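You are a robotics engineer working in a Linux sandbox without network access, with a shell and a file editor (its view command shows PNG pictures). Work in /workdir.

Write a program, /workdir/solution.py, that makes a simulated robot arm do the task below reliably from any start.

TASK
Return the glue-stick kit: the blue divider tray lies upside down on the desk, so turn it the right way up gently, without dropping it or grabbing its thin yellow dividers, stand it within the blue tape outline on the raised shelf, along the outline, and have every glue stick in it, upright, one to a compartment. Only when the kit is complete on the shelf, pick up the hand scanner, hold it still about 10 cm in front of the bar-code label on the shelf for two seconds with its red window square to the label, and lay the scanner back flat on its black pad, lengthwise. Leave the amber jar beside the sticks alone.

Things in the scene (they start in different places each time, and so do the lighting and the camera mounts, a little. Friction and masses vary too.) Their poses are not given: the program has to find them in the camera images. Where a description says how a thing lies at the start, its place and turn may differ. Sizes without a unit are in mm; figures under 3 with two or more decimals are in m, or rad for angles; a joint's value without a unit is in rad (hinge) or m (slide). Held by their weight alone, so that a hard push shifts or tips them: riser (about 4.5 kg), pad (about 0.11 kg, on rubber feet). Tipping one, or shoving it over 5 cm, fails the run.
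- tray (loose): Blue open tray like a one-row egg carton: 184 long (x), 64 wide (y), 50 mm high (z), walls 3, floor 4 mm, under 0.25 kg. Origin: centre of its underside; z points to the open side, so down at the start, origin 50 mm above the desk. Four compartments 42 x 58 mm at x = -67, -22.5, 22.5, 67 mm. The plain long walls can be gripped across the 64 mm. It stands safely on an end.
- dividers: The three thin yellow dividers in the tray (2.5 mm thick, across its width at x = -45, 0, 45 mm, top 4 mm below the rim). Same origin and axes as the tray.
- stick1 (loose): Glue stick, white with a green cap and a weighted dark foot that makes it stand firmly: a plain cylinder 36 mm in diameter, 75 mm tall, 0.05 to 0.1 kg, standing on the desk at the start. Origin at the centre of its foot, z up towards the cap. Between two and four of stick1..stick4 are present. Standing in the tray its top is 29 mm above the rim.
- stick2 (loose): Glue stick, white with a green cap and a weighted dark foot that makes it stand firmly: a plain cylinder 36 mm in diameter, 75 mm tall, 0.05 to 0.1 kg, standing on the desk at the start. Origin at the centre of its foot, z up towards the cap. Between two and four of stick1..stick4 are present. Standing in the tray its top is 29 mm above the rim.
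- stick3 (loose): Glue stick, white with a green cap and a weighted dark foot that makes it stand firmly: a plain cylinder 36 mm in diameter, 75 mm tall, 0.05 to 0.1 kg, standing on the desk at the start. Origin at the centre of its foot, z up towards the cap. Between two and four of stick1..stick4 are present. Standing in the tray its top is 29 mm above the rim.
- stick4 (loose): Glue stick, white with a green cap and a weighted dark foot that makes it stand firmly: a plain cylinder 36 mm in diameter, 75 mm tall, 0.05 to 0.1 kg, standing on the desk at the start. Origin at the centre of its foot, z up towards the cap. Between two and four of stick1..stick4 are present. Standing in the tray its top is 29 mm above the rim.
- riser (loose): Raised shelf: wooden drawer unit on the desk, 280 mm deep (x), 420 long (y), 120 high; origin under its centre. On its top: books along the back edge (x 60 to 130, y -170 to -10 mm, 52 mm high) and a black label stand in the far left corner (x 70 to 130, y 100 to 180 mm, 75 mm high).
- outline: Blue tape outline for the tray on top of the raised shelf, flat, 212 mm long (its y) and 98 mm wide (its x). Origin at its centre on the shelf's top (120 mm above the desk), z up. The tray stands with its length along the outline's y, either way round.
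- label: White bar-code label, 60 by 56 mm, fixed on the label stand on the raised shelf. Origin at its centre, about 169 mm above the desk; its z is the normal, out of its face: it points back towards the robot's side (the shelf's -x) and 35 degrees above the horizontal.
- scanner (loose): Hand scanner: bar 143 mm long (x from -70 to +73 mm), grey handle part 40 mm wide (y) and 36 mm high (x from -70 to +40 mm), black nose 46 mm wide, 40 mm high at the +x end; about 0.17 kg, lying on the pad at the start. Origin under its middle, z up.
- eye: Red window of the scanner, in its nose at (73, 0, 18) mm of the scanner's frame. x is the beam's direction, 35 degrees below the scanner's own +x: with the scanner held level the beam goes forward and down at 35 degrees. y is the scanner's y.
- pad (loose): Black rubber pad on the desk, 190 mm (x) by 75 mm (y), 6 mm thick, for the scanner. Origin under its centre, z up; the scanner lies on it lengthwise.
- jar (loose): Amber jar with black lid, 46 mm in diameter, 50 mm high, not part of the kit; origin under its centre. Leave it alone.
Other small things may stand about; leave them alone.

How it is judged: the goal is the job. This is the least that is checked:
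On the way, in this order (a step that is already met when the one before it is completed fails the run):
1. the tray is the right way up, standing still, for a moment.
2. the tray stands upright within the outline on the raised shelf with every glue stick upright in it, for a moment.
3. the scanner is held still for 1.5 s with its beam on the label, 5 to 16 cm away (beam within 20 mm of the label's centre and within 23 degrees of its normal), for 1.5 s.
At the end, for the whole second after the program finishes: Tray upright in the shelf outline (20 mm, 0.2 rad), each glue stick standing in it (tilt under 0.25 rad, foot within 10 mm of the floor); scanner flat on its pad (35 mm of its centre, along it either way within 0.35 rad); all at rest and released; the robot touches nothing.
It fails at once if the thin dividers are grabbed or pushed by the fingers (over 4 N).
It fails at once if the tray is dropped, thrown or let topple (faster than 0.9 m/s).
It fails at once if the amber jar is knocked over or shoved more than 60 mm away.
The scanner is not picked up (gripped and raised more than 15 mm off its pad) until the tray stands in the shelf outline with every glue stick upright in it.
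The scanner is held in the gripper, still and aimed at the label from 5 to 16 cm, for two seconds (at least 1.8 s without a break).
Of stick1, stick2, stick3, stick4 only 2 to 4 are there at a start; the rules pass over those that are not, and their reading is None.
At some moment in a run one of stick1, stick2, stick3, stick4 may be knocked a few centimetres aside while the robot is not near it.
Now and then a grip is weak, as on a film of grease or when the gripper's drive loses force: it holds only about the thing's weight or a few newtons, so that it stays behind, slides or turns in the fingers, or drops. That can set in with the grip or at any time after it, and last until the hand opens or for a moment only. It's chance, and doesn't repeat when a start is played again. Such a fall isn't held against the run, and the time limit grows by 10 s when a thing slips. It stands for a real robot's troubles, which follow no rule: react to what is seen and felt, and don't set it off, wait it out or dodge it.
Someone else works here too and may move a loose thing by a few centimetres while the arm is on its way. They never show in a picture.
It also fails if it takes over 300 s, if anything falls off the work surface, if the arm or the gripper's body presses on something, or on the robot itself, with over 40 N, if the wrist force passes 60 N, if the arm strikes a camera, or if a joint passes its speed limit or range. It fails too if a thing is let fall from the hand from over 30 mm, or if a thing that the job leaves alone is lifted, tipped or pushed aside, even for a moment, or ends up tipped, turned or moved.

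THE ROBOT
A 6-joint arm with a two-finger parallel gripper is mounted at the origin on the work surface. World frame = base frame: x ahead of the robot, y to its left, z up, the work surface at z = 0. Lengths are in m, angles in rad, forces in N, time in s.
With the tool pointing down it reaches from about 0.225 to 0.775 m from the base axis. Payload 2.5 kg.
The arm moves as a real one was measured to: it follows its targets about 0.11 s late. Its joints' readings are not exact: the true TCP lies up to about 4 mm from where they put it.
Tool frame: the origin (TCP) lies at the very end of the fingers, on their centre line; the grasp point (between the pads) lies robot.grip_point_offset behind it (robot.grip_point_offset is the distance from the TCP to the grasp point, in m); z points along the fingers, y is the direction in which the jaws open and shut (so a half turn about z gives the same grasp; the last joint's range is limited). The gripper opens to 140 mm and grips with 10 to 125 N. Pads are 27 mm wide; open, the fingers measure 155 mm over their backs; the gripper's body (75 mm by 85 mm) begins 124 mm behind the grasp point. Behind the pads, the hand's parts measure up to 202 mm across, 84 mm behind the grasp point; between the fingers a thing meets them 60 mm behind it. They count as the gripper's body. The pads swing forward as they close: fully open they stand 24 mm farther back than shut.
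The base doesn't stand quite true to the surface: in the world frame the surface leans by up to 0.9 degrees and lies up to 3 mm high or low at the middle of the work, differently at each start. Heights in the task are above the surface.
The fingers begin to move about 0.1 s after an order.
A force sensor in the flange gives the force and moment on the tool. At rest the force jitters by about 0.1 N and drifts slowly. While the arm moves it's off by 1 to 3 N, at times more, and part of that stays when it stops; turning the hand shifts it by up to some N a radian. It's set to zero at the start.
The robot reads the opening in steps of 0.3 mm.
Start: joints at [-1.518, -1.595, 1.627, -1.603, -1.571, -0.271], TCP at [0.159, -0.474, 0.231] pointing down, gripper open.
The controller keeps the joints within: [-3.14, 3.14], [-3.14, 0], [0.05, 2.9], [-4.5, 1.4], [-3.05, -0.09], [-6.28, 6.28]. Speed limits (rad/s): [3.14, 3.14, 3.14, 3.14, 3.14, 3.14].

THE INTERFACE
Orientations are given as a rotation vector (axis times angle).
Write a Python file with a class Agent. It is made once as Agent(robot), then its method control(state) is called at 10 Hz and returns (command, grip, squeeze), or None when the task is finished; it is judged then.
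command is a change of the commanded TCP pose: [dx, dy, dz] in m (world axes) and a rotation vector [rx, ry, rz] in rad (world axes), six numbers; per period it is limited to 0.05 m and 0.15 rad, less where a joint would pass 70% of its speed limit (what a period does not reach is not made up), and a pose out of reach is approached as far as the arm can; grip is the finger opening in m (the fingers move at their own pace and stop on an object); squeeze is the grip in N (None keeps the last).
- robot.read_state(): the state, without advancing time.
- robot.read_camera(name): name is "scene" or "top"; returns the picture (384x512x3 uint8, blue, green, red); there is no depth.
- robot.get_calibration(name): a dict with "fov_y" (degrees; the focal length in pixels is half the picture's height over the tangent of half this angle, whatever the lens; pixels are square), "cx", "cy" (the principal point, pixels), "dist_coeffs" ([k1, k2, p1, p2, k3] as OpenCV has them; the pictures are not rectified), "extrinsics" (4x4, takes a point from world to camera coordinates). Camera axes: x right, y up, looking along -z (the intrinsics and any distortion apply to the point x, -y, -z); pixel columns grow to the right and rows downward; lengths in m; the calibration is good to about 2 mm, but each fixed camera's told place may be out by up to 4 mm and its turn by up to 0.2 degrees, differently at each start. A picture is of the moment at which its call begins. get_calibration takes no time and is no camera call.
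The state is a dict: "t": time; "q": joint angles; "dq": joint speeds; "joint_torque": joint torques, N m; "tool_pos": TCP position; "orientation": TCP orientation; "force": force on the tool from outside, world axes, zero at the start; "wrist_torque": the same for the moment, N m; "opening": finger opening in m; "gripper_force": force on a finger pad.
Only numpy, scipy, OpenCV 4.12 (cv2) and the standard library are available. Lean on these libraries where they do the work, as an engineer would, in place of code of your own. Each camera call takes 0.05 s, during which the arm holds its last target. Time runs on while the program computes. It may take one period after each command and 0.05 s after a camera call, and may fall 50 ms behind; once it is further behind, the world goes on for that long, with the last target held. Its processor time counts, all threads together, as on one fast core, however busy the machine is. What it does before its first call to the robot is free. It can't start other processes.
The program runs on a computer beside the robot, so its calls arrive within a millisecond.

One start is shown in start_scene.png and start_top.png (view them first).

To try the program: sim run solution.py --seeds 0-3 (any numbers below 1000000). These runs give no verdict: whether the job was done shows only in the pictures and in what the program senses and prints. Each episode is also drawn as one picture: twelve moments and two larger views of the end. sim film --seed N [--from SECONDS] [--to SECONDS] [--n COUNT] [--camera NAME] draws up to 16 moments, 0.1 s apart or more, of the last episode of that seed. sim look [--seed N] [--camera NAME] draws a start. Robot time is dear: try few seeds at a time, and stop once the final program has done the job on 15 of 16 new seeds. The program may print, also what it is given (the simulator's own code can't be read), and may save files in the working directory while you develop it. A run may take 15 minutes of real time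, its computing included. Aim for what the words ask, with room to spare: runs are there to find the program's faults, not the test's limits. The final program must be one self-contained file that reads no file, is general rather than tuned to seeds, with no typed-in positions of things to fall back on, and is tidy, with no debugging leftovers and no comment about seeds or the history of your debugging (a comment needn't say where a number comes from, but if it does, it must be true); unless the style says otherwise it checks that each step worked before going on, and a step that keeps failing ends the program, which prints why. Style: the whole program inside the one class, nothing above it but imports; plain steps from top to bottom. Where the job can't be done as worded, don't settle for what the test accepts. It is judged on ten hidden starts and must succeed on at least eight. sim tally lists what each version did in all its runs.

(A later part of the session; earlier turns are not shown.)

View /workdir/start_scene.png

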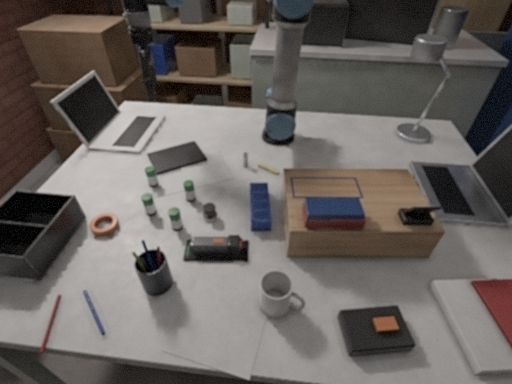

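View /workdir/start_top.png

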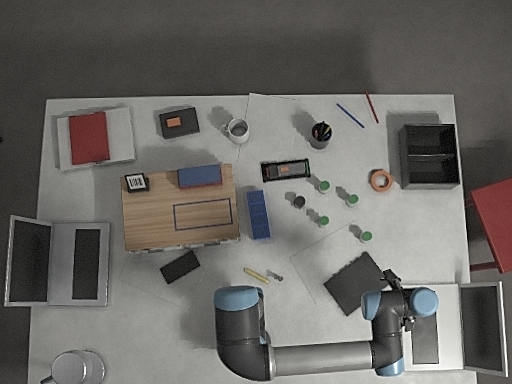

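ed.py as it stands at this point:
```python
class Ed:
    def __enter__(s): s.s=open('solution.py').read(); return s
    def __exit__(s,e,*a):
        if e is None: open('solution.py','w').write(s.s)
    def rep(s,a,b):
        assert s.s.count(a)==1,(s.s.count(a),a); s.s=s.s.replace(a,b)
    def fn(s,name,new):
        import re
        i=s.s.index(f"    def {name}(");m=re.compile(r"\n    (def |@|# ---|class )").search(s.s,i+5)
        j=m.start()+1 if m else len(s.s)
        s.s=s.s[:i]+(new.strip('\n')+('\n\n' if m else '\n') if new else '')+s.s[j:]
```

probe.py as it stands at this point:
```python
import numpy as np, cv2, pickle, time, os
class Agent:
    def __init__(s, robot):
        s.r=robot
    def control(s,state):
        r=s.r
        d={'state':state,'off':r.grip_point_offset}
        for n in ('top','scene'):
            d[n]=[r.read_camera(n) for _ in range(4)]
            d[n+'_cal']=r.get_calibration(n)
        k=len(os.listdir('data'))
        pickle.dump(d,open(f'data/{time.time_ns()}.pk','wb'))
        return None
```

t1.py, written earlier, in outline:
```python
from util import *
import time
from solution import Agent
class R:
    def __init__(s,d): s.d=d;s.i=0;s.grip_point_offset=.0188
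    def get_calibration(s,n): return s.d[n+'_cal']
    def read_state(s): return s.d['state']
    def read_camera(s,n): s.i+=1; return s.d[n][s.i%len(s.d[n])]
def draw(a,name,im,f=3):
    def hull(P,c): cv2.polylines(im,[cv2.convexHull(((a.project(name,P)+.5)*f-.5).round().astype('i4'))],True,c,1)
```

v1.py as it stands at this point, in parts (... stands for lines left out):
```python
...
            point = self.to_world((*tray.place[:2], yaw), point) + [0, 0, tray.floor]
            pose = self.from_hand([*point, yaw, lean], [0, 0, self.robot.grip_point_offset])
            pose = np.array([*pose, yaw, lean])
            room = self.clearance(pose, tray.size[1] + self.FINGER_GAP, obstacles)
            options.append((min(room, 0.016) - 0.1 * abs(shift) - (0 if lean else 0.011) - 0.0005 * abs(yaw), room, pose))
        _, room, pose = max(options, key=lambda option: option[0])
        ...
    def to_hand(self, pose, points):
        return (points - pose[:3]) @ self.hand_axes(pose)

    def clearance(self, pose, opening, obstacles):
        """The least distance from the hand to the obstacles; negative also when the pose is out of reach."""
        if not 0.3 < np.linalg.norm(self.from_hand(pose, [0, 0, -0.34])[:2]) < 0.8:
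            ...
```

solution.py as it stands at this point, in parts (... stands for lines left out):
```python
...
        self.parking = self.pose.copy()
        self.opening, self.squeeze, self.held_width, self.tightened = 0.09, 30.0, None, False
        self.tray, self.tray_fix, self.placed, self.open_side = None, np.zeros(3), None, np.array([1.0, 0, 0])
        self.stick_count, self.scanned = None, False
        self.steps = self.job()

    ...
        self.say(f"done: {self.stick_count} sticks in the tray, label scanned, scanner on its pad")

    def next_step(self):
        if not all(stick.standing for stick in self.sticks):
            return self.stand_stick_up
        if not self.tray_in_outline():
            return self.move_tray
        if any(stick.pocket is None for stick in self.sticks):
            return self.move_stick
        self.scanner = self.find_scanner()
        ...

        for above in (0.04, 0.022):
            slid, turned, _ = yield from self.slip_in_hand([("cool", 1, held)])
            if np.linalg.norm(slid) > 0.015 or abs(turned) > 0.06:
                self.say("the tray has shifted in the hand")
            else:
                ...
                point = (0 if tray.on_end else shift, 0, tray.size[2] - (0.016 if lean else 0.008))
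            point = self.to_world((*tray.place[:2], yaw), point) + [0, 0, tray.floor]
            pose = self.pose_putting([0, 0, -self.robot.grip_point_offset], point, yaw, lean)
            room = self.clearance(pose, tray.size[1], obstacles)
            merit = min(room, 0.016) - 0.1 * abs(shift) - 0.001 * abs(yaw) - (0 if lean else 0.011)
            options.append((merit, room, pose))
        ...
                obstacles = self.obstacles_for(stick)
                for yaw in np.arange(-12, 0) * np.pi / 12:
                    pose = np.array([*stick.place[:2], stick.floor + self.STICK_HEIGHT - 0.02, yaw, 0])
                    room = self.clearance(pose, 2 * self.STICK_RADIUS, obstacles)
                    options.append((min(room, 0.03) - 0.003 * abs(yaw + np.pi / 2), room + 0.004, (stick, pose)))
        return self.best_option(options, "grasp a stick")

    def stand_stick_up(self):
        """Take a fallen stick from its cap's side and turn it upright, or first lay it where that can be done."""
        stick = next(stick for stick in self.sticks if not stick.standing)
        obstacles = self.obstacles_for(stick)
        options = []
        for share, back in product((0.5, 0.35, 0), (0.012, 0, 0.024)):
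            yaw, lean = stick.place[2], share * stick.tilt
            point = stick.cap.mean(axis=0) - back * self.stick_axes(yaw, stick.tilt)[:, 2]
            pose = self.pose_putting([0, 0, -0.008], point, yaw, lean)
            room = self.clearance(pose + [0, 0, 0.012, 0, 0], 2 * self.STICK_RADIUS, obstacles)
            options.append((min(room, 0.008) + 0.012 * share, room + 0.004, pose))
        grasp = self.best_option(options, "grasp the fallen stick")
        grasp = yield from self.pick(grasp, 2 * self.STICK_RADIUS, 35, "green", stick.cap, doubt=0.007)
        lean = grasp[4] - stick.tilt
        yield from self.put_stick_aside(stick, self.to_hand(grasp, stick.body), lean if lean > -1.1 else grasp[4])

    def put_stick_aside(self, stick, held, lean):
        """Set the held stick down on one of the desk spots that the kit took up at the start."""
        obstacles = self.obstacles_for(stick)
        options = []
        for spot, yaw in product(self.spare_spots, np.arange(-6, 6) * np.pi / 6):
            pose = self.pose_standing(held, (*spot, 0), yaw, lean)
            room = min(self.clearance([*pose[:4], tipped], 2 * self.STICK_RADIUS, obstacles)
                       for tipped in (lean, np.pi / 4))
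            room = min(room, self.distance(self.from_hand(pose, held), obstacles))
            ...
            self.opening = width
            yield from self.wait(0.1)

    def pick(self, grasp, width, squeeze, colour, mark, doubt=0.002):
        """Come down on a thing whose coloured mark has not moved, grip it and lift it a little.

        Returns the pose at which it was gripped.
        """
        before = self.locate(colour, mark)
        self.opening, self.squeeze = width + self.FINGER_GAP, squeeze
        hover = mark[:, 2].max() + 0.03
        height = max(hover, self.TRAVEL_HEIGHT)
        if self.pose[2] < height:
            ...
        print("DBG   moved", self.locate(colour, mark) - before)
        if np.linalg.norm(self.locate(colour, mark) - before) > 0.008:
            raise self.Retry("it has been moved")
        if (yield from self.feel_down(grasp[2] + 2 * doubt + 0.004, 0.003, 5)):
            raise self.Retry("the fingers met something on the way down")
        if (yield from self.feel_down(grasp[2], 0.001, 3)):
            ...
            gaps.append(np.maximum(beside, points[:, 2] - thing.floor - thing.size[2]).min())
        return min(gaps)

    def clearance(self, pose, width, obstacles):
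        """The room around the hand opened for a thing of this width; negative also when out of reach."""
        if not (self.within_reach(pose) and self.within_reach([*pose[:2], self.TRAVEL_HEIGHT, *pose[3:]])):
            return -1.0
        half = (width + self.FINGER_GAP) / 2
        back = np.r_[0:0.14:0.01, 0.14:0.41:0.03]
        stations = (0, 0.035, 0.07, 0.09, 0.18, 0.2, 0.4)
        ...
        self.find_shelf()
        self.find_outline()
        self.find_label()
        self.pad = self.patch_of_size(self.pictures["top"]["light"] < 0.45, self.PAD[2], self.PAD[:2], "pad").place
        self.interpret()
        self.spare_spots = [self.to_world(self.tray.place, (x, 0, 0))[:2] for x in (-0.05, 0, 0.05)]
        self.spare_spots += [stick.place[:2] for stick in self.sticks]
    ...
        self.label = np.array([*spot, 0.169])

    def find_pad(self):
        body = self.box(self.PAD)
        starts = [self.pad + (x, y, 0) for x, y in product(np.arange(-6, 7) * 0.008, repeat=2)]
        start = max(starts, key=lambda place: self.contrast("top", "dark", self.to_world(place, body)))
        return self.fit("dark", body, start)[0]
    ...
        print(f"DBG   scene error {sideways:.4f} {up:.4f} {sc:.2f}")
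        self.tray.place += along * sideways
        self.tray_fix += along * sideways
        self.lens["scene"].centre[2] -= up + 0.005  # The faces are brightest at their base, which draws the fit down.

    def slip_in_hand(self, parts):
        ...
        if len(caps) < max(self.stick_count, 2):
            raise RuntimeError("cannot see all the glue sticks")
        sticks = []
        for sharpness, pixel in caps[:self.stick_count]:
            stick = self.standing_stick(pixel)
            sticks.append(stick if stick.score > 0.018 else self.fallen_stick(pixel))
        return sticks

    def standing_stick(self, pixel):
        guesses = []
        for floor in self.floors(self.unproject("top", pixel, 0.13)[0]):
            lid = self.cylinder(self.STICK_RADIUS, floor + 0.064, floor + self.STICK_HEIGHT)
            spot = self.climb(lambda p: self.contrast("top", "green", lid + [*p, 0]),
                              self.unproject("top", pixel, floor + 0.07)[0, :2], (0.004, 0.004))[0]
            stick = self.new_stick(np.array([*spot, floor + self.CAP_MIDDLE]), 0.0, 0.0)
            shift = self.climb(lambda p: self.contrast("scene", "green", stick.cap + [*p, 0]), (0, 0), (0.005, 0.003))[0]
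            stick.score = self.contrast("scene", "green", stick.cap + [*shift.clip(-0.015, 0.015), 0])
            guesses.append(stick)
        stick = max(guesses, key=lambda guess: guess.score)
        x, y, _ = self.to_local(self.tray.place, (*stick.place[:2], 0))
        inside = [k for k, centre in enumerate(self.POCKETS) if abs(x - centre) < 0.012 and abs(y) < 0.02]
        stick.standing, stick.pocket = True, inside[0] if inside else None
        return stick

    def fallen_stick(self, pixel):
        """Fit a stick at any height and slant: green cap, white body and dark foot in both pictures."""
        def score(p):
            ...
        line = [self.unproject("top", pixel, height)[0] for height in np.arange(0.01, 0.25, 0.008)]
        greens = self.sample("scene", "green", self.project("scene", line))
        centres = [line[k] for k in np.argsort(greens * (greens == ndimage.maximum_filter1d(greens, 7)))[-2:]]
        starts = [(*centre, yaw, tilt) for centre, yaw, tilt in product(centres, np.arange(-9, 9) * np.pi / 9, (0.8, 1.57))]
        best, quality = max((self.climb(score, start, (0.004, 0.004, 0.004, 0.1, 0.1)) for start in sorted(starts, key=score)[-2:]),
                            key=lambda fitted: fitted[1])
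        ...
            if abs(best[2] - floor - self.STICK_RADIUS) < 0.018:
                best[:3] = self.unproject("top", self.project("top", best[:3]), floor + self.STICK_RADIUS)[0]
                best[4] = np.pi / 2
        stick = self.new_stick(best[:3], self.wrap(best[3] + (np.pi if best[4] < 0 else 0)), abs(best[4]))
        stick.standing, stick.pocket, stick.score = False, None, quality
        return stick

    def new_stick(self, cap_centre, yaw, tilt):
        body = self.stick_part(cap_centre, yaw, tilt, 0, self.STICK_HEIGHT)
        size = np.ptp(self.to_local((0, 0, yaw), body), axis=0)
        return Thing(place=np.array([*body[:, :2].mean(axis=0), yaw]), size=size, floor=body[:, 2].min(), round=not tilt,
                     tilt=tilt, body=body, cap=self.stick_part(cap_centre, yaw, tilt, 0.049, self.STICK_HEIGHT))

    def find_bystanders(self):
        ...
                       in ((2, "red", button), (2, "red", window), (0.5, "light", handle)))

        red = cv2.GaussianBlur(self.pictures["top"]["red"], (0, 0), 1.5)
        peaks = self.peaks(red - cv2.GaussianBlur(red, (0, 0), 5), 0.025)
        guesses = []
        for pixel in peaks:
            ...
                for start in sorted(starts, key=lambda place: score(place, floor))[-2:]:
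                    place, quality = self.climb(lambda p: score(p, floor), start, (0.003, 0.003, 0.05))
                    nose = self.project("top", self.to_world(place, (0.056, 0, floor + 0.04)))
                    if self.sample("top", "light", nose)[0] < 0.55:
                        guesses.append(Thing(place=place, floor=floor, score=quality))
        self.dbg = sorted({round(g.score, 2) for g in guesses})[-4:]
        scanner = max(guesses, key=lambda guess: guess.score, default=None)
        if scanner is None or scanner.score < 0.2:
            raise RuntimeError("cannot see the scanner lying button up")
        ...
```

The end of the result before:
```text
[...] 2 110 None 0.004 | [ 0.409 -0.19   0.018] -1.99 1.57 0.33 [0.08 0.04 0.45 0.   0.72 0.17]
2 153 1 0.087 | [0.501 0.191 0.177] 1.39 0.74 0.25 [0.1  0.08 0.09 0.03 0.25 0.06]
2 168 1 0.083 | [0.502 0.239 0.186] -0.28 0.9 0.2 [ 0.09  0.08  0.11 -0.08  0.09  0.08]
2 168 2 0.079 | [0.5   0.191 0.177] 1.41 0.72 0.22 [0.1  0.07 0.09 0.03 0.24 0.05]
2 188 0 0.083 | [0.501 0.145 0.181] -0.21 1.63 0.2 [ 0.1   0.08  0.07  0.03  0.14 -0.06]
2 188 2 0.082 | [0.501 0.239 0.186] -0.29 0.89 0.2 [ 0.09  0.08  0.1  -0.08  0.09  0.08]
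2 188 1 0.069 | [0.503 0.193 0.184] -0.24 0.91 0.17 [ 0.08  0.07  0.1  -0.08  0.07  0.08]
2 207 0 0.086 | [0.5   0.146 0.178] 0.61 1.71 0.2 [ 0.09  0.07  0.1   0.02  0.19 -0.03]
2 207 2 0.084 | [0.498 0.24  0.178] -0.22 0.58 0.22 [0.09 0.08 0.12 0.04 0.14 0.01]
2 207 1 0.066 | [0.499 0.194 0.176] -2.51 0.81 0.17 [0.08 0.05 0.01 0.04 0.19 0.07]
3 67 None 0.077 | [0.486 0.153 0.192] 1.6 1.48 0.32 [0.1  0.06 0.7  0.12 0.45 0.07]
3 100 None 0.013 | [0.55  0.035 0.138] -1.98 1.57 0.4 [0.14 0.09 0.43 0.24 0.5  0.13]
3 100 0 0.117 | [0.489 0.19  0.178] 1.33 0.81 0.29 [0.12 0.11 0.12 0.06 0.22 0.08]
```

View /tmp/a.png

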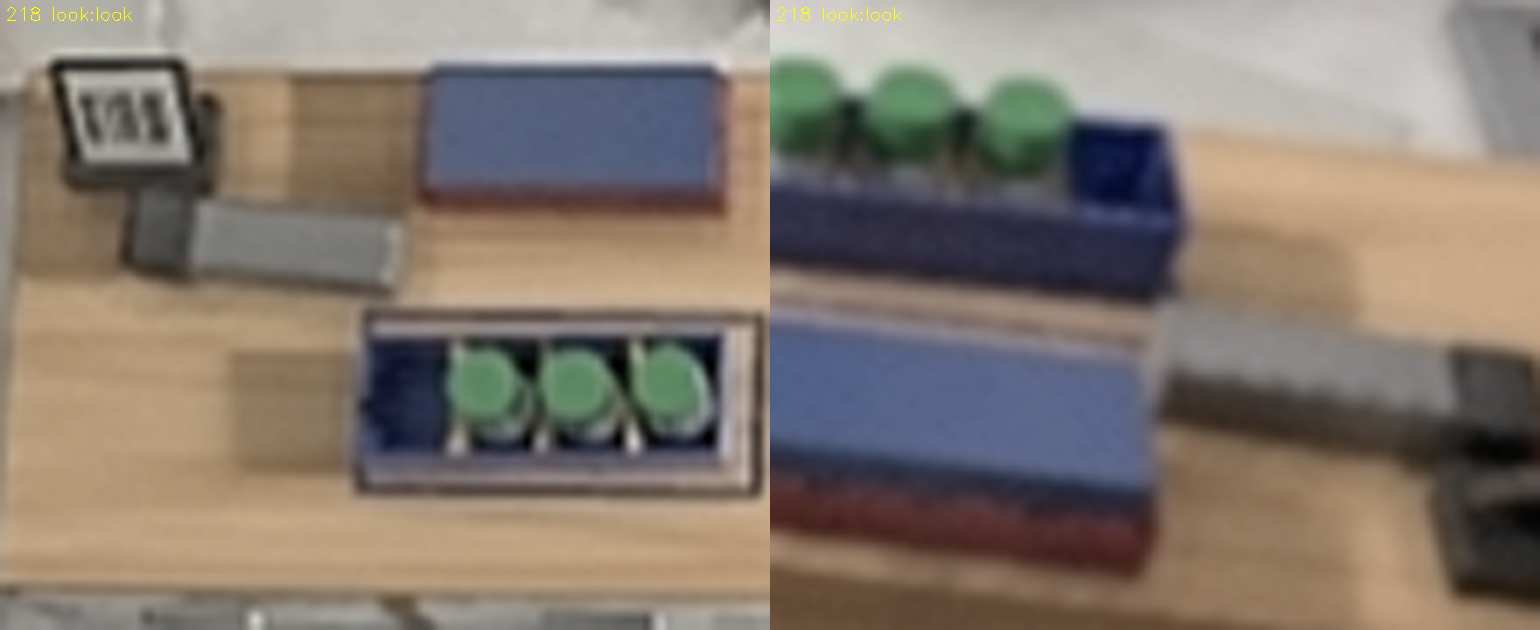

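```bash
cd /workdir; python3 - <<'E'
from ed import Ed
with Ed() as e:
    e.rep('''            stick = self.standing_stick(pixel)
            sticks.append(stick if stick.score > 0.018 else self.fallen_stick(pixel))
        return sticks
''','''            stick = self.standing_stick(pixel)
            along, across, _ = self.to_local(self.tray.place, (*stick.place[:2], 0))
            over_tray = self.tray.upright and abs(along) < 0.1 and abs(across) < 0.04
            if over_tray and abs(across) < 0.02:
                stick.pocket = next((k for k, centre in enumerate(self.POCKETS) if abs(along - centre) < 0.012), None)
            if stick.score < 0.018 or (over_tray and stick.pocket is None):
                stick = self.fallen_stick(pixel)
            elif stick.floor and not any(old.standing and np.linalg.norm(old.place - stick.place) < 0.004 for old in self.sticks):
                # Lying across the tray, a stick has its cap as high as one standing in it, but shows its white body.
                fallen = self.fallen_stick(pixel)
                stick = fallen if fallen.body_shows > 0.3 else stick
            sticks.append(stick)
        return sticks
''')
    e.rep("for sharpness, pixel in caps[:self.stick_count]","for _, pixel in caps[:self.stick_count]")
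    i=e.s.index("        stick = max(guesses, key=lambda guess: guess.score)\n        x, y, _");j=e.s.index("    def fallen_stick")
    e.s=e.s[:i]+"        return max(guesses, key=lambda guess: guess.score)\n\n"+e.s[j:]
    e.rep('''        stick.standing, stick.pocket, stick.score = False, None, quality
''','''        stick.score = quality
        stick.body_shows = self.contrast("top", "light", self.stick_part(best[:3], *best[3:], 0.008, 0.049))
''')
    e.rep("tilt=tilt, body=body,","standing=not tilt, pocket=None, tilt=tilt, body=body,\n                    ")
    e.rep("abs(best[4]))","max(abs(best[4]), 0.01))")
    e.rep("self.stick_count, self.scanned = None, False","self.sticks, self.stick_count, self.scanned = [], None, False")
    e.rep("(0.8, 1.57))]","(0.7, 1.1, 1.57))]")
    e.rep("up + 0.005","up + 0.003")
    e.rep("abs(turned) > 0.06","abs(turned) > 0.08")
    e.rep("mark[:, 2].max() + 0.03","mark[:, 2].max() + 0.05")
    e.rep('''        if (yield from self.feel_down(grasp[2] + 2 * doubt''','''        if (yield from self.feel_down(grasp[2] + 2 * doubt''')
    e.rep('''        self.pad = self.patch_of_size(self.pictures["top"]["light"] < 0.45, self.PAD[2], self.PAD[:2], "pad").place
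''','''        self.pad = self.find_scanner().place
''')
    e.rep('''        body = self.box(self.PAD)
        starts = [self.pad + (x, y, 0) for x, y in product(np.arange(-6, 7) * 0.008, repeat=2)]''','''        """The black pad, near where it was last thought to be."""
        body = self.box(self.PAD)
        shifts = np.arange(-6, 7) * 0.007
        starts = [self.pad + shift for shift in product(shifts, shifts, (-0.08, 0, 0.08))]''')
    e.rep('''                    if self.sample("top", "light", nose)[0] < 0.55:
''','''                    marks = [self.contrast("top", "red", self.to_world(place, part) + [0, 0, floor]) for part in (button, window)]
                    self.dbg.append((round(quality, 2), *np.round(marks, 3), self.sample("top", "light", nose)[0]))
                    if self.sample("top", "light", nose)[0] < 0.6 and marks[0] > 0.04 and marks[1] > 0.01:
''')
    e.rep("        self.dbg = sorted({round(g.score, 2) for g in guesses})[-4:]\n","")
    e.rep('''        peaks = self.peaks(red - cv2''','''        self.dbg = []
        peaks = self.peaks(red - cv2''')
    # narrower finger gap for fallen sticks, and the tray first when it is in the way
    e.rep('''        if not all(stick.standing for stick in self.sticks):
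            return self.stand_stick_up
        if not self.tray_in_outline():
            return self.move_tray
''','''        fallen = not all(stick.standing for stick in self.sticks)
        if fallen and (self.tray_in_outline() or self.fallen_stick_grasps()):
            return self.stand_stick_up
        if not self.tray_in_outline():
            return self.move_tray
''')
    e.fn('stand_stick_up','''
    def stand_stick_up(self):
        """Take a fallen stick from its cap's side and turn it upright, or first lay it where that can be done."""
        stick, grasp, gap = self.best_option(self.fallen_stick_grasps(), "grasp the fallen stick")
        grasp = yield from self.pick(grasp, 2 * self.STICK_RADIUS, 35, "green", stick.cap, gap, creep=0.018)
        lean = grasp[4] - stick.tilt
        yield from self.put_stick_aside(stick, self.to_hand(grasp, stick.body), lean if lean > -1.1 else grasp[4])

    def fallen_stick_grasps(self):
        options = []
        for stick in self.sticks:
            if stick.standing:
                continue
            obstacles = self.obstacles_for(stick)
            for share, back, gap in product((0.5, 0.35, 0), (0.012, 0, 0.024, 0.036), (self.FINGER_GAP, 0.012)):
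                yaw, lean = stick.place[2], share * stick.tilt
                point = stick.cap.mean(axis=0) - back * self.stick_axes(yaw, stick.tilt)[:, 2]
                pose = self.pose_putting([0, 0, -0.008], point, yaw, lean)
                room = self.clearance(pose + [0, 0, 0.012, 0, 0], 2 * self.STICK_RADIUS + gap, obstacles)
                if room > -0.003:
                    options.append((min(room, 0.008) + 0.012 * share + 0.3 * gap, 0, (stick, pose, gap)))
        return options
''')
    e.rep("mark, doubt=0.002):","mark, gap=FINGER_GAP, creep=0.008):")
    e.rep("width + self.FINGER_GAP, squeeze","width + gap, squeeze")
    e.rep("grasp[2] + 2 * doubt + 0.004","grasp[2] + creep")
    e.rep("        Returns the pose at which it was gripped.","        The last stretch is crept, as the fingertips may meet the surface. Returns the pose at which it was gripped.")
    e.rep("def clearance(self, pose, width, obstacles)","def clearance(self, pose, opening, obstacles)")
    e.rep("The room around the hand opened for a thing of this width;","The room around the hand;")
    e.rep("half = (width + self.FINGER_GAP) / 2","half = opening / 2")
    e.rep("self.clearance(pose, tray.size[1], obstacles)","self.clearance(pose, tray.size[1] + self.FINGER_GAP, obstacles)")
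    e.rep("self.clearance(pose, 2 * self.STICK_RADIUS, obstacles)","self.clearance(pose, 2 * self.STICK_RADIUS + self.FINGER_GAP, obstacles)")
    e.rep("tipped], 2 * self.STICK_RADIUS, obstacles)","tipped], 2 * self.STICK_RADIUS + self.FINGER_GAP, obstacles)")
E
sed -i 's/range(4)/range(3)/' probe.py; sim run probe.py --seeds 100-147 | grep -c ran
cat > t8.py <<'E'
from t1 import *
o=[]
for k,d in enumerate(load()):
    a=Agent(R(d))
    try:
        t=time.time();a.survey();t=time.time()-t;s=a.find_scanner();g=a.plan_tray_grasp();a.plan_stick_grasp()
    except RuntimeError as e: print(k,'ERR',e,getattr(a,'dbg',0));continue
    D=np.array(sorted(a.dbg)[::-1]);F=[r for r in D[2:] if r[0]>.2 and r[3]<.6][:1]
    print(k,round(t,1),a.tray.size[2],a.tray.upright,round(a.tray.score,2),len(a.sticks),round(min(x.score for x in a.sticks),3),all(x.standing for x in a.sticks),a.outline[:2],a.label[:2],D[0],F,a.to_local(a.pad,[*s.place[:2],0])[:2],g[3:],round(a.clearance(g,.09,a.obstacles(a.sticks)),3))
    o.append(draw(a,'top',d['top'][0],2)[240:540,220:800])
grid(o[24:48],3,'/tmp/s0.png');grid(o[48:],3,'/tmp/s1.png')
L,P=log(2);a=at(P[-1])
try: print(a.find_scanner())
except RuntimeError as e: print(e)
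print(np.array(sorted(a.dbg)[-5:]))
L,P=log(3)
for p in P:
    if p['who']=='look:look' and p['t']>60:
        a=at(p);a.interpret();print([(s.standing,s.pocket,s.cap.mean(0),round(s.tilt,2)) for s in a.sticks],a.next_step().__name__,[(round(o[0],4),o[2][1:]) for o in sorted(a.fallen_stick_grasps(),key=lambda o:o[0])[-1:]])
E
python3 t8.py | sed 's/np.float64//g;s/array//g'
```

View /tmp/s0.png

```text
48
0 2.3 0.05 False 0.33 4 0.065 True [-0.036 -0.085] [0.101 0.142] [0.5   0.119 0.046 0.358] [] [-0.006  0.003] [0.429 0.785] 0.049
1 2.2 0.05 False 0.29 3 0.063 True [-0.037 -0.083] [0.103 0.141] [0.49  0.093 0.052 0.355] [] [-0.003  0.007] [-0.083  0.785] 0.053
2 2.0 0.05 False 0.27 3 0.07 True [-0.038 -0.084] [0.103 0.142] [0.46  0.108 0.037 0.346] [([0.25 , 0.099, 0.001, 0.521])] [-0.003  0.005] [-0.29   0.785] 0.044
3 2.8 0.05 False 0.3 3 0.091 True [-0.038 -0.083] [0.099 0.142] [0.55  0.123 0.041 0.382] [([0.31 , 0.075, 0.065, 0.341])] [-0.001  0.004] [-0.308  0.785] 0.035
4 1.5 0.05 False 0.26 3 0.042 True [-0.037 -0.083] [0.098 0.144] [0.48  0.133 0.018 0.369] [] [-0.012  0.   ] [0.407 0.785] 0.016
5 1.8 0.05 False 0.29 4 0.068 True [-0.039 -0.083] [0.1  0.14] [0.45  0.103 0.055 0.381] [([0.31 , 0.069, 0.066, 0.221])] [-0.004  0.   ] [-0.302  0.785] 0.055
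6 1.9 0.05 False 0.31 3 0.075 True [-0.038 -0.084] [0.099 0.143] [0.46  0.11  0.056 0.352] [([0.29 , 0.063, 0.061, 0.309])] [0.009 0.001] [0.239 0.785] 0.053
7 1.2 0.05 False 0.23 4 0.089 True [-0.036 -0.085] [0.102 0.141] [0.43  0.104 0.023 0.479] [([0.27 , 0.037, 0.065, 0.582])] [0.005 0.004] [-0.092  0.785] 0.037
8 1.5 0.05 False 0.25 4 0.074 True [-0.038 -0.086] [0.1  0.14] [0.44  0.107 0.037 0.362] [] [-0.005 -0.   ] [-0.117  0.785] 0.017
9 2.0 0.05 False 0.36 2 0.075 True [-0.037 -0.085] [0.099 0.141] [0.58  0.139 0.028 0.392] [([0.31 , 0.09 , 0.062, 0.317])] [-0.012  0.005] [-2.765  0.785] 0.03
10 1.4 0.05 False 0.29 2 0.059 True [-0.037 -0.084] [0.102 0.141] [0.47  0.114 0.032 0.442] [([0.28 , 0.075, 0.06 , 0.37 ])] [-0.007  0.002] [0.364 0.785] 0.066
11 1.7 0.05 False 0.27 2 0.044 True [-0.039 -0.081] [0.099 0.143] [0.47  0.105 0.031 0.38 ] [([0.27 , 0.085, 0.058, 0.342])] [-0.011  0.004] [2.793 0.785] 0.073
12 1.5 0.05 False 0.36 2 0.077 True [-0.039 -0.084] [0.099 0.14 ] [0.5   0.133 0.021 0.349] [] [-0.009  0.003] [0.113 0.785] 0.016
13 1.6 0.05 False 0.31 4 0.067 True [-0.038 -0.083] [0.1   0.142] [0.44  0.103 0.044 0.459] [] [-0.004  0.001] [0.19  0.785] 0.016
14 2.2 0.05 False 0.29 4 0.06 True [-0.037 -0.084] [0.1   0.141] [0.6   0.131 0.049 0.437] [([0.34 , 0.081, 0.065, 0.478])] [0.004 0.005] [0.202 0.785] 0.015
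15 1.5 0.05 False 0.22 4 0.043 True [-0.038 -0.082] [0.102 0.144] [0.48  0.115 0.035 0.517] [([0.27 , 0.084, 0.058, 0.55 ])] [-0.011  0.004] [-0.215  0.785] 0.036
16 1.6 0.05 False 0.3 3 0.024 True [-0.036 -0.083] [0.101 0.142] [0.56  0.13  0.031 0.397] [([0.34 , 0.091, 0.073, 0.291])] [-0.009  0.005] [-2.824  0.785] 0.039
17 1.1 0.05 False 0.27 3 0.078 True [-0.037 -0.084] [0.102 0.141] [0.41  0.115 0.023 0.46 ] [] [-0.009  0.006] [0.097 0.785] 0.047
18 1.9 0.05 False 0.35 4 0.069 True [-0.039 -0.084] [0.1   0.141] [0.56  0.124 0.028 0.415] [([0.32 , 0.08 , 0.066, 0.378])] [0.009 0.009] [0.068 0.785] 0.03
19 1.4 0.05 False 0.29 3 0.065 True [-0.039 -0.082] [0.099 0.144] [0.5   0.119 0.029 0.43 ] [] [-0.003  0.003] [0.036 0.785] 0.047
20 1.3 0.05 False 0.34 2 0.086 True [-0.038 -0.084] [0.098 0.143] [0.35  0.097 0.045 0.334] [([0.21 , 0.055, 0.04 , 0.402])] [-0.002 -0.   ] [0.436 0.785] 0.037
21 1.5 0.05 False 0.29 4 0.069 True [-0.038 -0.086] [0.098 0.142] [0.41  0.111 0.019 0.467] [([0.24 , 0.064, 0.062, 0.425])] [0.006 0.001] [0.364 0.785] 0.021
22 1.4 0.05 False 0.32 4 0.082 True [-0.035 -0.085] [0.101 0.14 ] [0.42  0.102 0.039 0.396] [([0.27 , 0.065, 0.05 , 0.26 ])] [-0.003  0.001] [0.244 0.785] 0.028
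23 1.5 0.05 False 0.35 3 0.077 True [-0.037 -0.084] [0.1   0.142] [0.58  0.137 0.02  0.388] [([0.27 , 0.069, 0.062, 0.415])] [-0.01   0.005] [0.219 0.785] 0.068
24 2.0 0.05 False 0.31 4 0.089 True [-0.039 -0.086] [0.098 0.14 ] [0.52  0.114 0.048 0.377] [([0.32 , 0.073, 0.064, 0.352])] [-0.001  0.008] [0.152 0.785] 0.078
25 1.7 0.05 False 0.34 2 0.078 True [-0.037 -0.085] [0.1   0.141] [0.39  0.12  0.034 0.366] [([ 0.29 ,  0.111, -0.   ,  0.206])] [ 0.    -0.001] [-0.123  0.785] 0.054
26 1.2 0.05 False 0.3 2 0.078 True [-0.039 -0.083] [0.101 0.142] [0.41  0.103 0.022 0.465] [([0.24 , 0.065, 0.045, 0.463])] [-0.003  0.002] [0.161 0.785] 0.02
27 1.2 0.05 False 0.32 2 0.094 True [-0.038 -0.082] [0.1   0.141] [0.42  0.112 0.028 0.503] [] [-0.005  0.003] [-0.052  0.785] 0.052
28 1.3 0.05 False 0.3 2 0.069 True [-0.039 -0.084] [0.099 0.14 ] [0.52  0.113 0.034 0.291] [] [0.007 0.002] [-0.051  0.785] 0.037
29 1.6 0.05 False 0.27 4 0.07 True [-0.038 -0.082] [0.1   0.143] [0.42  0.103 0.051 0.381] [([0.28 , 0.068, 0.063, 0.591])] [0.007 0.   ] [0.331 0.785] 0.03
30 1.8 0.05 False 0.29 2 0.075 True [-0.037 -0.083] [0.101 0.142] [0.52  0.122 0.055 0.495] [([0.29 , 0.088, 0.062, 0.379])] [ 0.01  -0.001] [-0.278  0.785] 0.022
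31 1.7 0.05 False 0.32 2 0.084 True [-0.037 -0.084] [0.1   0.139] [0.43  0.116 0.033 0.351] [([0.27 , 0.073, 0.056, 0.399])] [-0.009 -0.002] [0.44  0.785] 0.026
32 1.7 0.05 False 0.36 4 0.066 True [-0.039 -0.084] [0.098 0.143] [0.53  0.109 0.048 0.347] [] [-0.001  0.007] [0.328 0.785] 0.03
33 1.7 0.05 False 0.27 2 0.064 True [-0.04  -0.081] [0.098 0.143] [0.5   0.109 0.042 0.444] [] [0.009 0.003] [-0.236  0.785] 0.041
34 1.4 0.05 False 0.33 2 0.073 True [-0.038 -0.084] [0.1   0.142] [0.51  0.12  0.031 0.354] [] [-0.01   0.004] [0.18  0.785] 0.055
35 1.8 0.05 False 0.33 4 0.076 True [-0.038 -0.085] [0.101 0.139] [0.53  0.131 0.029 0.364] [([0.3  , 0.045, 0.068, 0.498])] [-0.01   0.003] [-0.148  0.785] 0.013
36 2.0 0.05 False 0.3 2 0.057 True [-0.038 -0.084] [0.101 0.14 ] [0.48  0.132 0.034 0.354] [([0.27 , 0.076, 0.05 , 0.411])] [-0.011 -0.002] [0.243 0.785] 0.04
37 1.1 0.05 False 0.3 4 0.072 True [-0.039 -0.086] [0.099 0.141] [0.5   0.118 0.044 0.45 ] [] [0.007 0.004] [0.055 0.785] 0.048
38 1.8 0.05 False 0.34 2 0.074 True [-0.037 -0.084] [0.101 0.139] [0.49  0.112 0.04  0.448] [([0.27 , 0.093, 0.041, 0.488])] [0.001 0.002] [0.01  0.785] 0.026
39 1.8 0.05 False 0.31 4 0.076 True [-0.038 -0.083] [0.101 0.141] [0.4   0.128 0.029 0.342] [([0.3  , 0.072, 0.07 , 0.338])] [-0.001 -0.001] [-0.077  0.785] 0.019
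40 1.9 0.05 False 0.32 2 0.049 True [-0.036 -0.084] [0.101 0.141] [0.42  0.116 0.021 0.585] [([0.24 , 0.061, 0.06 , 0.583])] [0.006 0.007] [0.035 0.785] 0.048
41 1.7 0.05 False 0.28 3 0.078 True [-0.038 -0.085] [0.102 0.139] [0.51  0.114 0.033 0.364] [] [-0.001  0.005] [0.008 0.785] 0.025
42 1.6 0.05 False 0.3 3 0.053 True [-0.039 -0.085] [0.1   0.142] [0.53  0.109 0.059 0.354] [([0.25 , 0.066, 0.059, 0.482])] [0.01  0.002] [-0.405  0.785] 0.039
43 1.8 0.05 False 0.33 4 0.089 True [-0.037 -0.085] [0.101 0.141] [0.53  0.117 0.05  0.372] [([0.24 , 0.077, 0.045, 0.488])] [-0.005  0.006] [-0.127  0.785] 0.052
44 2.1 0.05 False 0.32 3 0.069 True [-0.04  -0.084] [0.098 0.138] [0.44  0.102 0.039 0.378] [([0.24 , 0.072, 0.051, 0.519])] [-0.001  0.   ] [-0.117  0.785] 0.058
45 1.9 0.05 False 0.3 3 0.093 True [-0.037 -0.085] [0.101 0.139] [0.47  0.119 0.033 0.427] [([0.31 , 0.063, 0.068, 0.376])] [0.008 0.002] [-0.11   0.785] 0.003
46 2.2 0.05 False 0.32 4 0.076 True [-0.038 -0.084] [0.099 0.14 ] [0.47  0.116 0.035 0.53 ] [([0.24 , 0.066, 0.052, 0.402])] [0.007 0.002] [-0.339  0.785] 0.018
47 2.1 0.05 False 0.28 3 0.037 True [-0.036 -0.084] [0.099 0.143] [0.6   0.119 0.075 0.454] [([0.32 , 0.089, 0.073, 0.42 ])] [0.007 0.002] [-0.198  0.785] 0.039
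48 2.5 0.05 False 0.29 4 0.075 True [-0.037 -0.083] [0.101 0.142] [0.49  0.116 0.04  0.404] [([0.28 , 0.079, 0.061, 0.337])] [ 0.009 -0.   ] [0.081 0.785] 0.044
49 2.3 0.05 False 0.33 4 0.054 True [-0.038 -0.084] [0.1   0.142] [0.47  0.121 0.028 0.512] [([0.29 , 0.07 , 0.059, 0.528])] [0.005 0.002] [-0.244  0.785] 0.03
50 1.6 0.05 False 0.26 3 0.064 True [-0.037 -0.083] [0.1   0.142] [0.54  0.098 0.075 0.374] [] [0.007 0.004] [-0.136  0.785] 0.05
51 2.1 0.05 False 0.19 3 0.041 True [-0.037 -0.084] [0.102 0.142] [0.41  0.092 0.03  0.4  ] [([0.23 , 0.065, 0.053, 0.411])] [0.008 0.002] [0.285 0.785] 0.017
52 1.6 0.05 False 0.31 2 0.084 True [-0.036 -0.086] [0.103 0.14 ] [0.55  0.126 0.042 0.332] [([0.3  , 0.064, 0.061, 0.338])] [-0.009  0.004] [-0.129  0.785] 0.021
53 2.1 0.05 False 0.33 3 0.093 True [-0.037 -0.084] [0.102 0.141] [0.51  0.115 0.043 0.373] [([0.26 , 0.066, 0.064, 0.528])] [0.007 0.003] [0.31  0.785] 0.056
54 2.1 0.05 False 0.28 2 0.073 True [-0.038 -0.085] [0.101 0.141] [0.54  0.134 0.031 0.429] [([0.22 , 0.027, 0.001, 0.505])] [ 0.002 -0.001] [0.01  0.785] 0.04
55 2.4 0.05 False 0.31 4 0.063 True [-0.037 -0.084] [0.1   0.141] [0.48  0.106 0.035 0.416] [([0.29 , 0.073, 0.047, 0.467])] [-0.004  0.007] [0.265 0.785] 0.066
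56 ERR cannot see the shelf 0
57 1.8 0.05 False 0.32 2 0.075 True [-0.035 -0.085] [0.102 0.141] [0.43  0.129 0.015 0.449] [([0.27 , 0.073, 0.056, 0.466])] [-0.009  0.002] [0.336 0.785] 0.046
58 2.4 0.05 False 0.38 3 0.077 True [-0.038 -0.085] [0.1   0.139] [0.35  0.098 0.017 0.485] [([0.34 , 0.078, 0.062, 0.429])] [-0.012  0.   ] [-2.997  0.785] 0.018
59 1.9 0.05 False 0.23 2 0.057 True [-0.037 -0.084] [0.099 0.141] [0.49  0.114 0.034 0.422] [([0.26 , 0.081, 0.062, 0.369])] [0.003 0.007] [0.022 0.785] 0.064
60 1.4 0.05 False 0.32 2 0.084 True [-0.039 -0.085] [0.1  0.14] [0.54  0.122 0.037 0.409] [([0.27 , 0.035, 0.076, 0.451])] [-0.008  0.002] [-0.262  0.785] 0.015
61 3.0 0.05 False 0.24 4 0.06 True [-0.037 -0.083] [0.103 0.141] [0.57  0.121 0.055 0.451] [([0.28 , 0.077, 0.066, 0.447])] [0.006 0.003] [-0.142  0.785] 0.018
62 1.3 0.05 False 0.3 3 0.073 True [-0.037 -0.085] [0.099 0.14 ] [0.35  0.096 0.023 0.488] [] [-0.007  0.   ] [-0.303  0.785] 0.039
63 1.5 0.05 False 0.33 3 0.085 True [-0.037 -0.087] [0.099 0.14 ] [0.44  0.104 0.03  0.393] [([0.29 , 0.063, 0.061, 0.33 ])] [-0.003  0.004] [0.399 0.785] 0.015
64 2.5 0.05 False 0.32 4 0.055 True [-0.039 -0.083] [0.099 0.141] [0.51  0.126 0.047 0.389] [([0.27 , 0.079, 0.056, 0.549])] [0.007 0.001] [0.114 0.785] 0.016
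65 1.7 0.05 False 0.34 2 0.077 True [-0.039 -0.087] [0.099 0.139] [0.44  0.114 0.032 0.318] [] [ 0.004 -0.003] [-0.197  0.785] 0.042
66 2.0 0.05 False 0.27 3 0.07 True [-0.039 -0.085] [0.1   0.141] [0.43  0.105 0.036 0.409] [([0.27 , 0.054, 0.061, 0.544])] [-0.007  0.004] [-0.226  0.785] 0.045
67 1.8 0.05 False 0.29 3 0.074 True [-0.035 -0.085] [0.105 0.14 ] [0.42  0.106 0.031 0.47 ] [([0.24 , 0.046, 0.038, 0.372])] [-0.005  0.005] [-0.348  0.785] 0.016
68 2.2 0.05 False 0.31 2 0.068 True [-0.036 -0.085] [0.101 0.141] [0.46  0.109 0.023 0.529] [([0.24 , 0.076, 0.047, 0.586])] [-0.003  0.006] [0.162 0.785] 0.032
69 1.8 0.05 False 0.33 3 0.076 True [-0.038 -0.082] [0.098 0.142] [0.51  0.115 0.04  0.424] [] [-0.003  0.004] [0.243 0.785] 0.017
70 2.9 0.05 False 0.26 4 0.058 True [-0.039 -0.086] [0.098 0.138] [0.49  0.108 0.035 0.463] [([0.34 , 0.074, 0.073, 0.39 ])] [0.003 0.002] [-0.069  0.785] 0.041
71 2.9 0.05 False 0.31 4 0.07 True [-0.038 -0.083] [0.1   0.143] [0.54  0.101 0.052 0.367] [([0.29 , 0.074, 0.053, 0.468])] [0.003 0.004] [-0.142  0.785] 0.03
cannot see the scanner lying button up
[[ 0.18   0.057  0.029  0.471]
 [ 0.19   0.037  0.049  0.58 ]
 [ 0.19   0.056  0.023  0.49 ]
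 [ 0.23   0.065  0.047  0.609]
 [ 0.24   0.098 -0.003  0.495]]
[(True, None, ([ 0.396, -0.29 ,  0.062]), 0.0), (False, None, ([0.486, 0.153, 0.192]), (1.48)), (True, None, ([ 0.542, -0.22 ,  0.062]), 0.0)] stand_stick_up [(0.0218, (([0.488, 0.112, 0.183, 1.601, 0.742]), 0.026))]
[(False, None, ([0.55 , 0.035, 0.138]), (1.57)), (True, None, ([ 0.542, -0.22 ,  0.062]), 0.0), (True, 0, ([0.49 , 0.191, 0.182]), 0.0)] stand_stick_up [((0.0058), (([ 0.564,  0.068,  0.13 , -1.983,  0.   ]), 0.026))]
```

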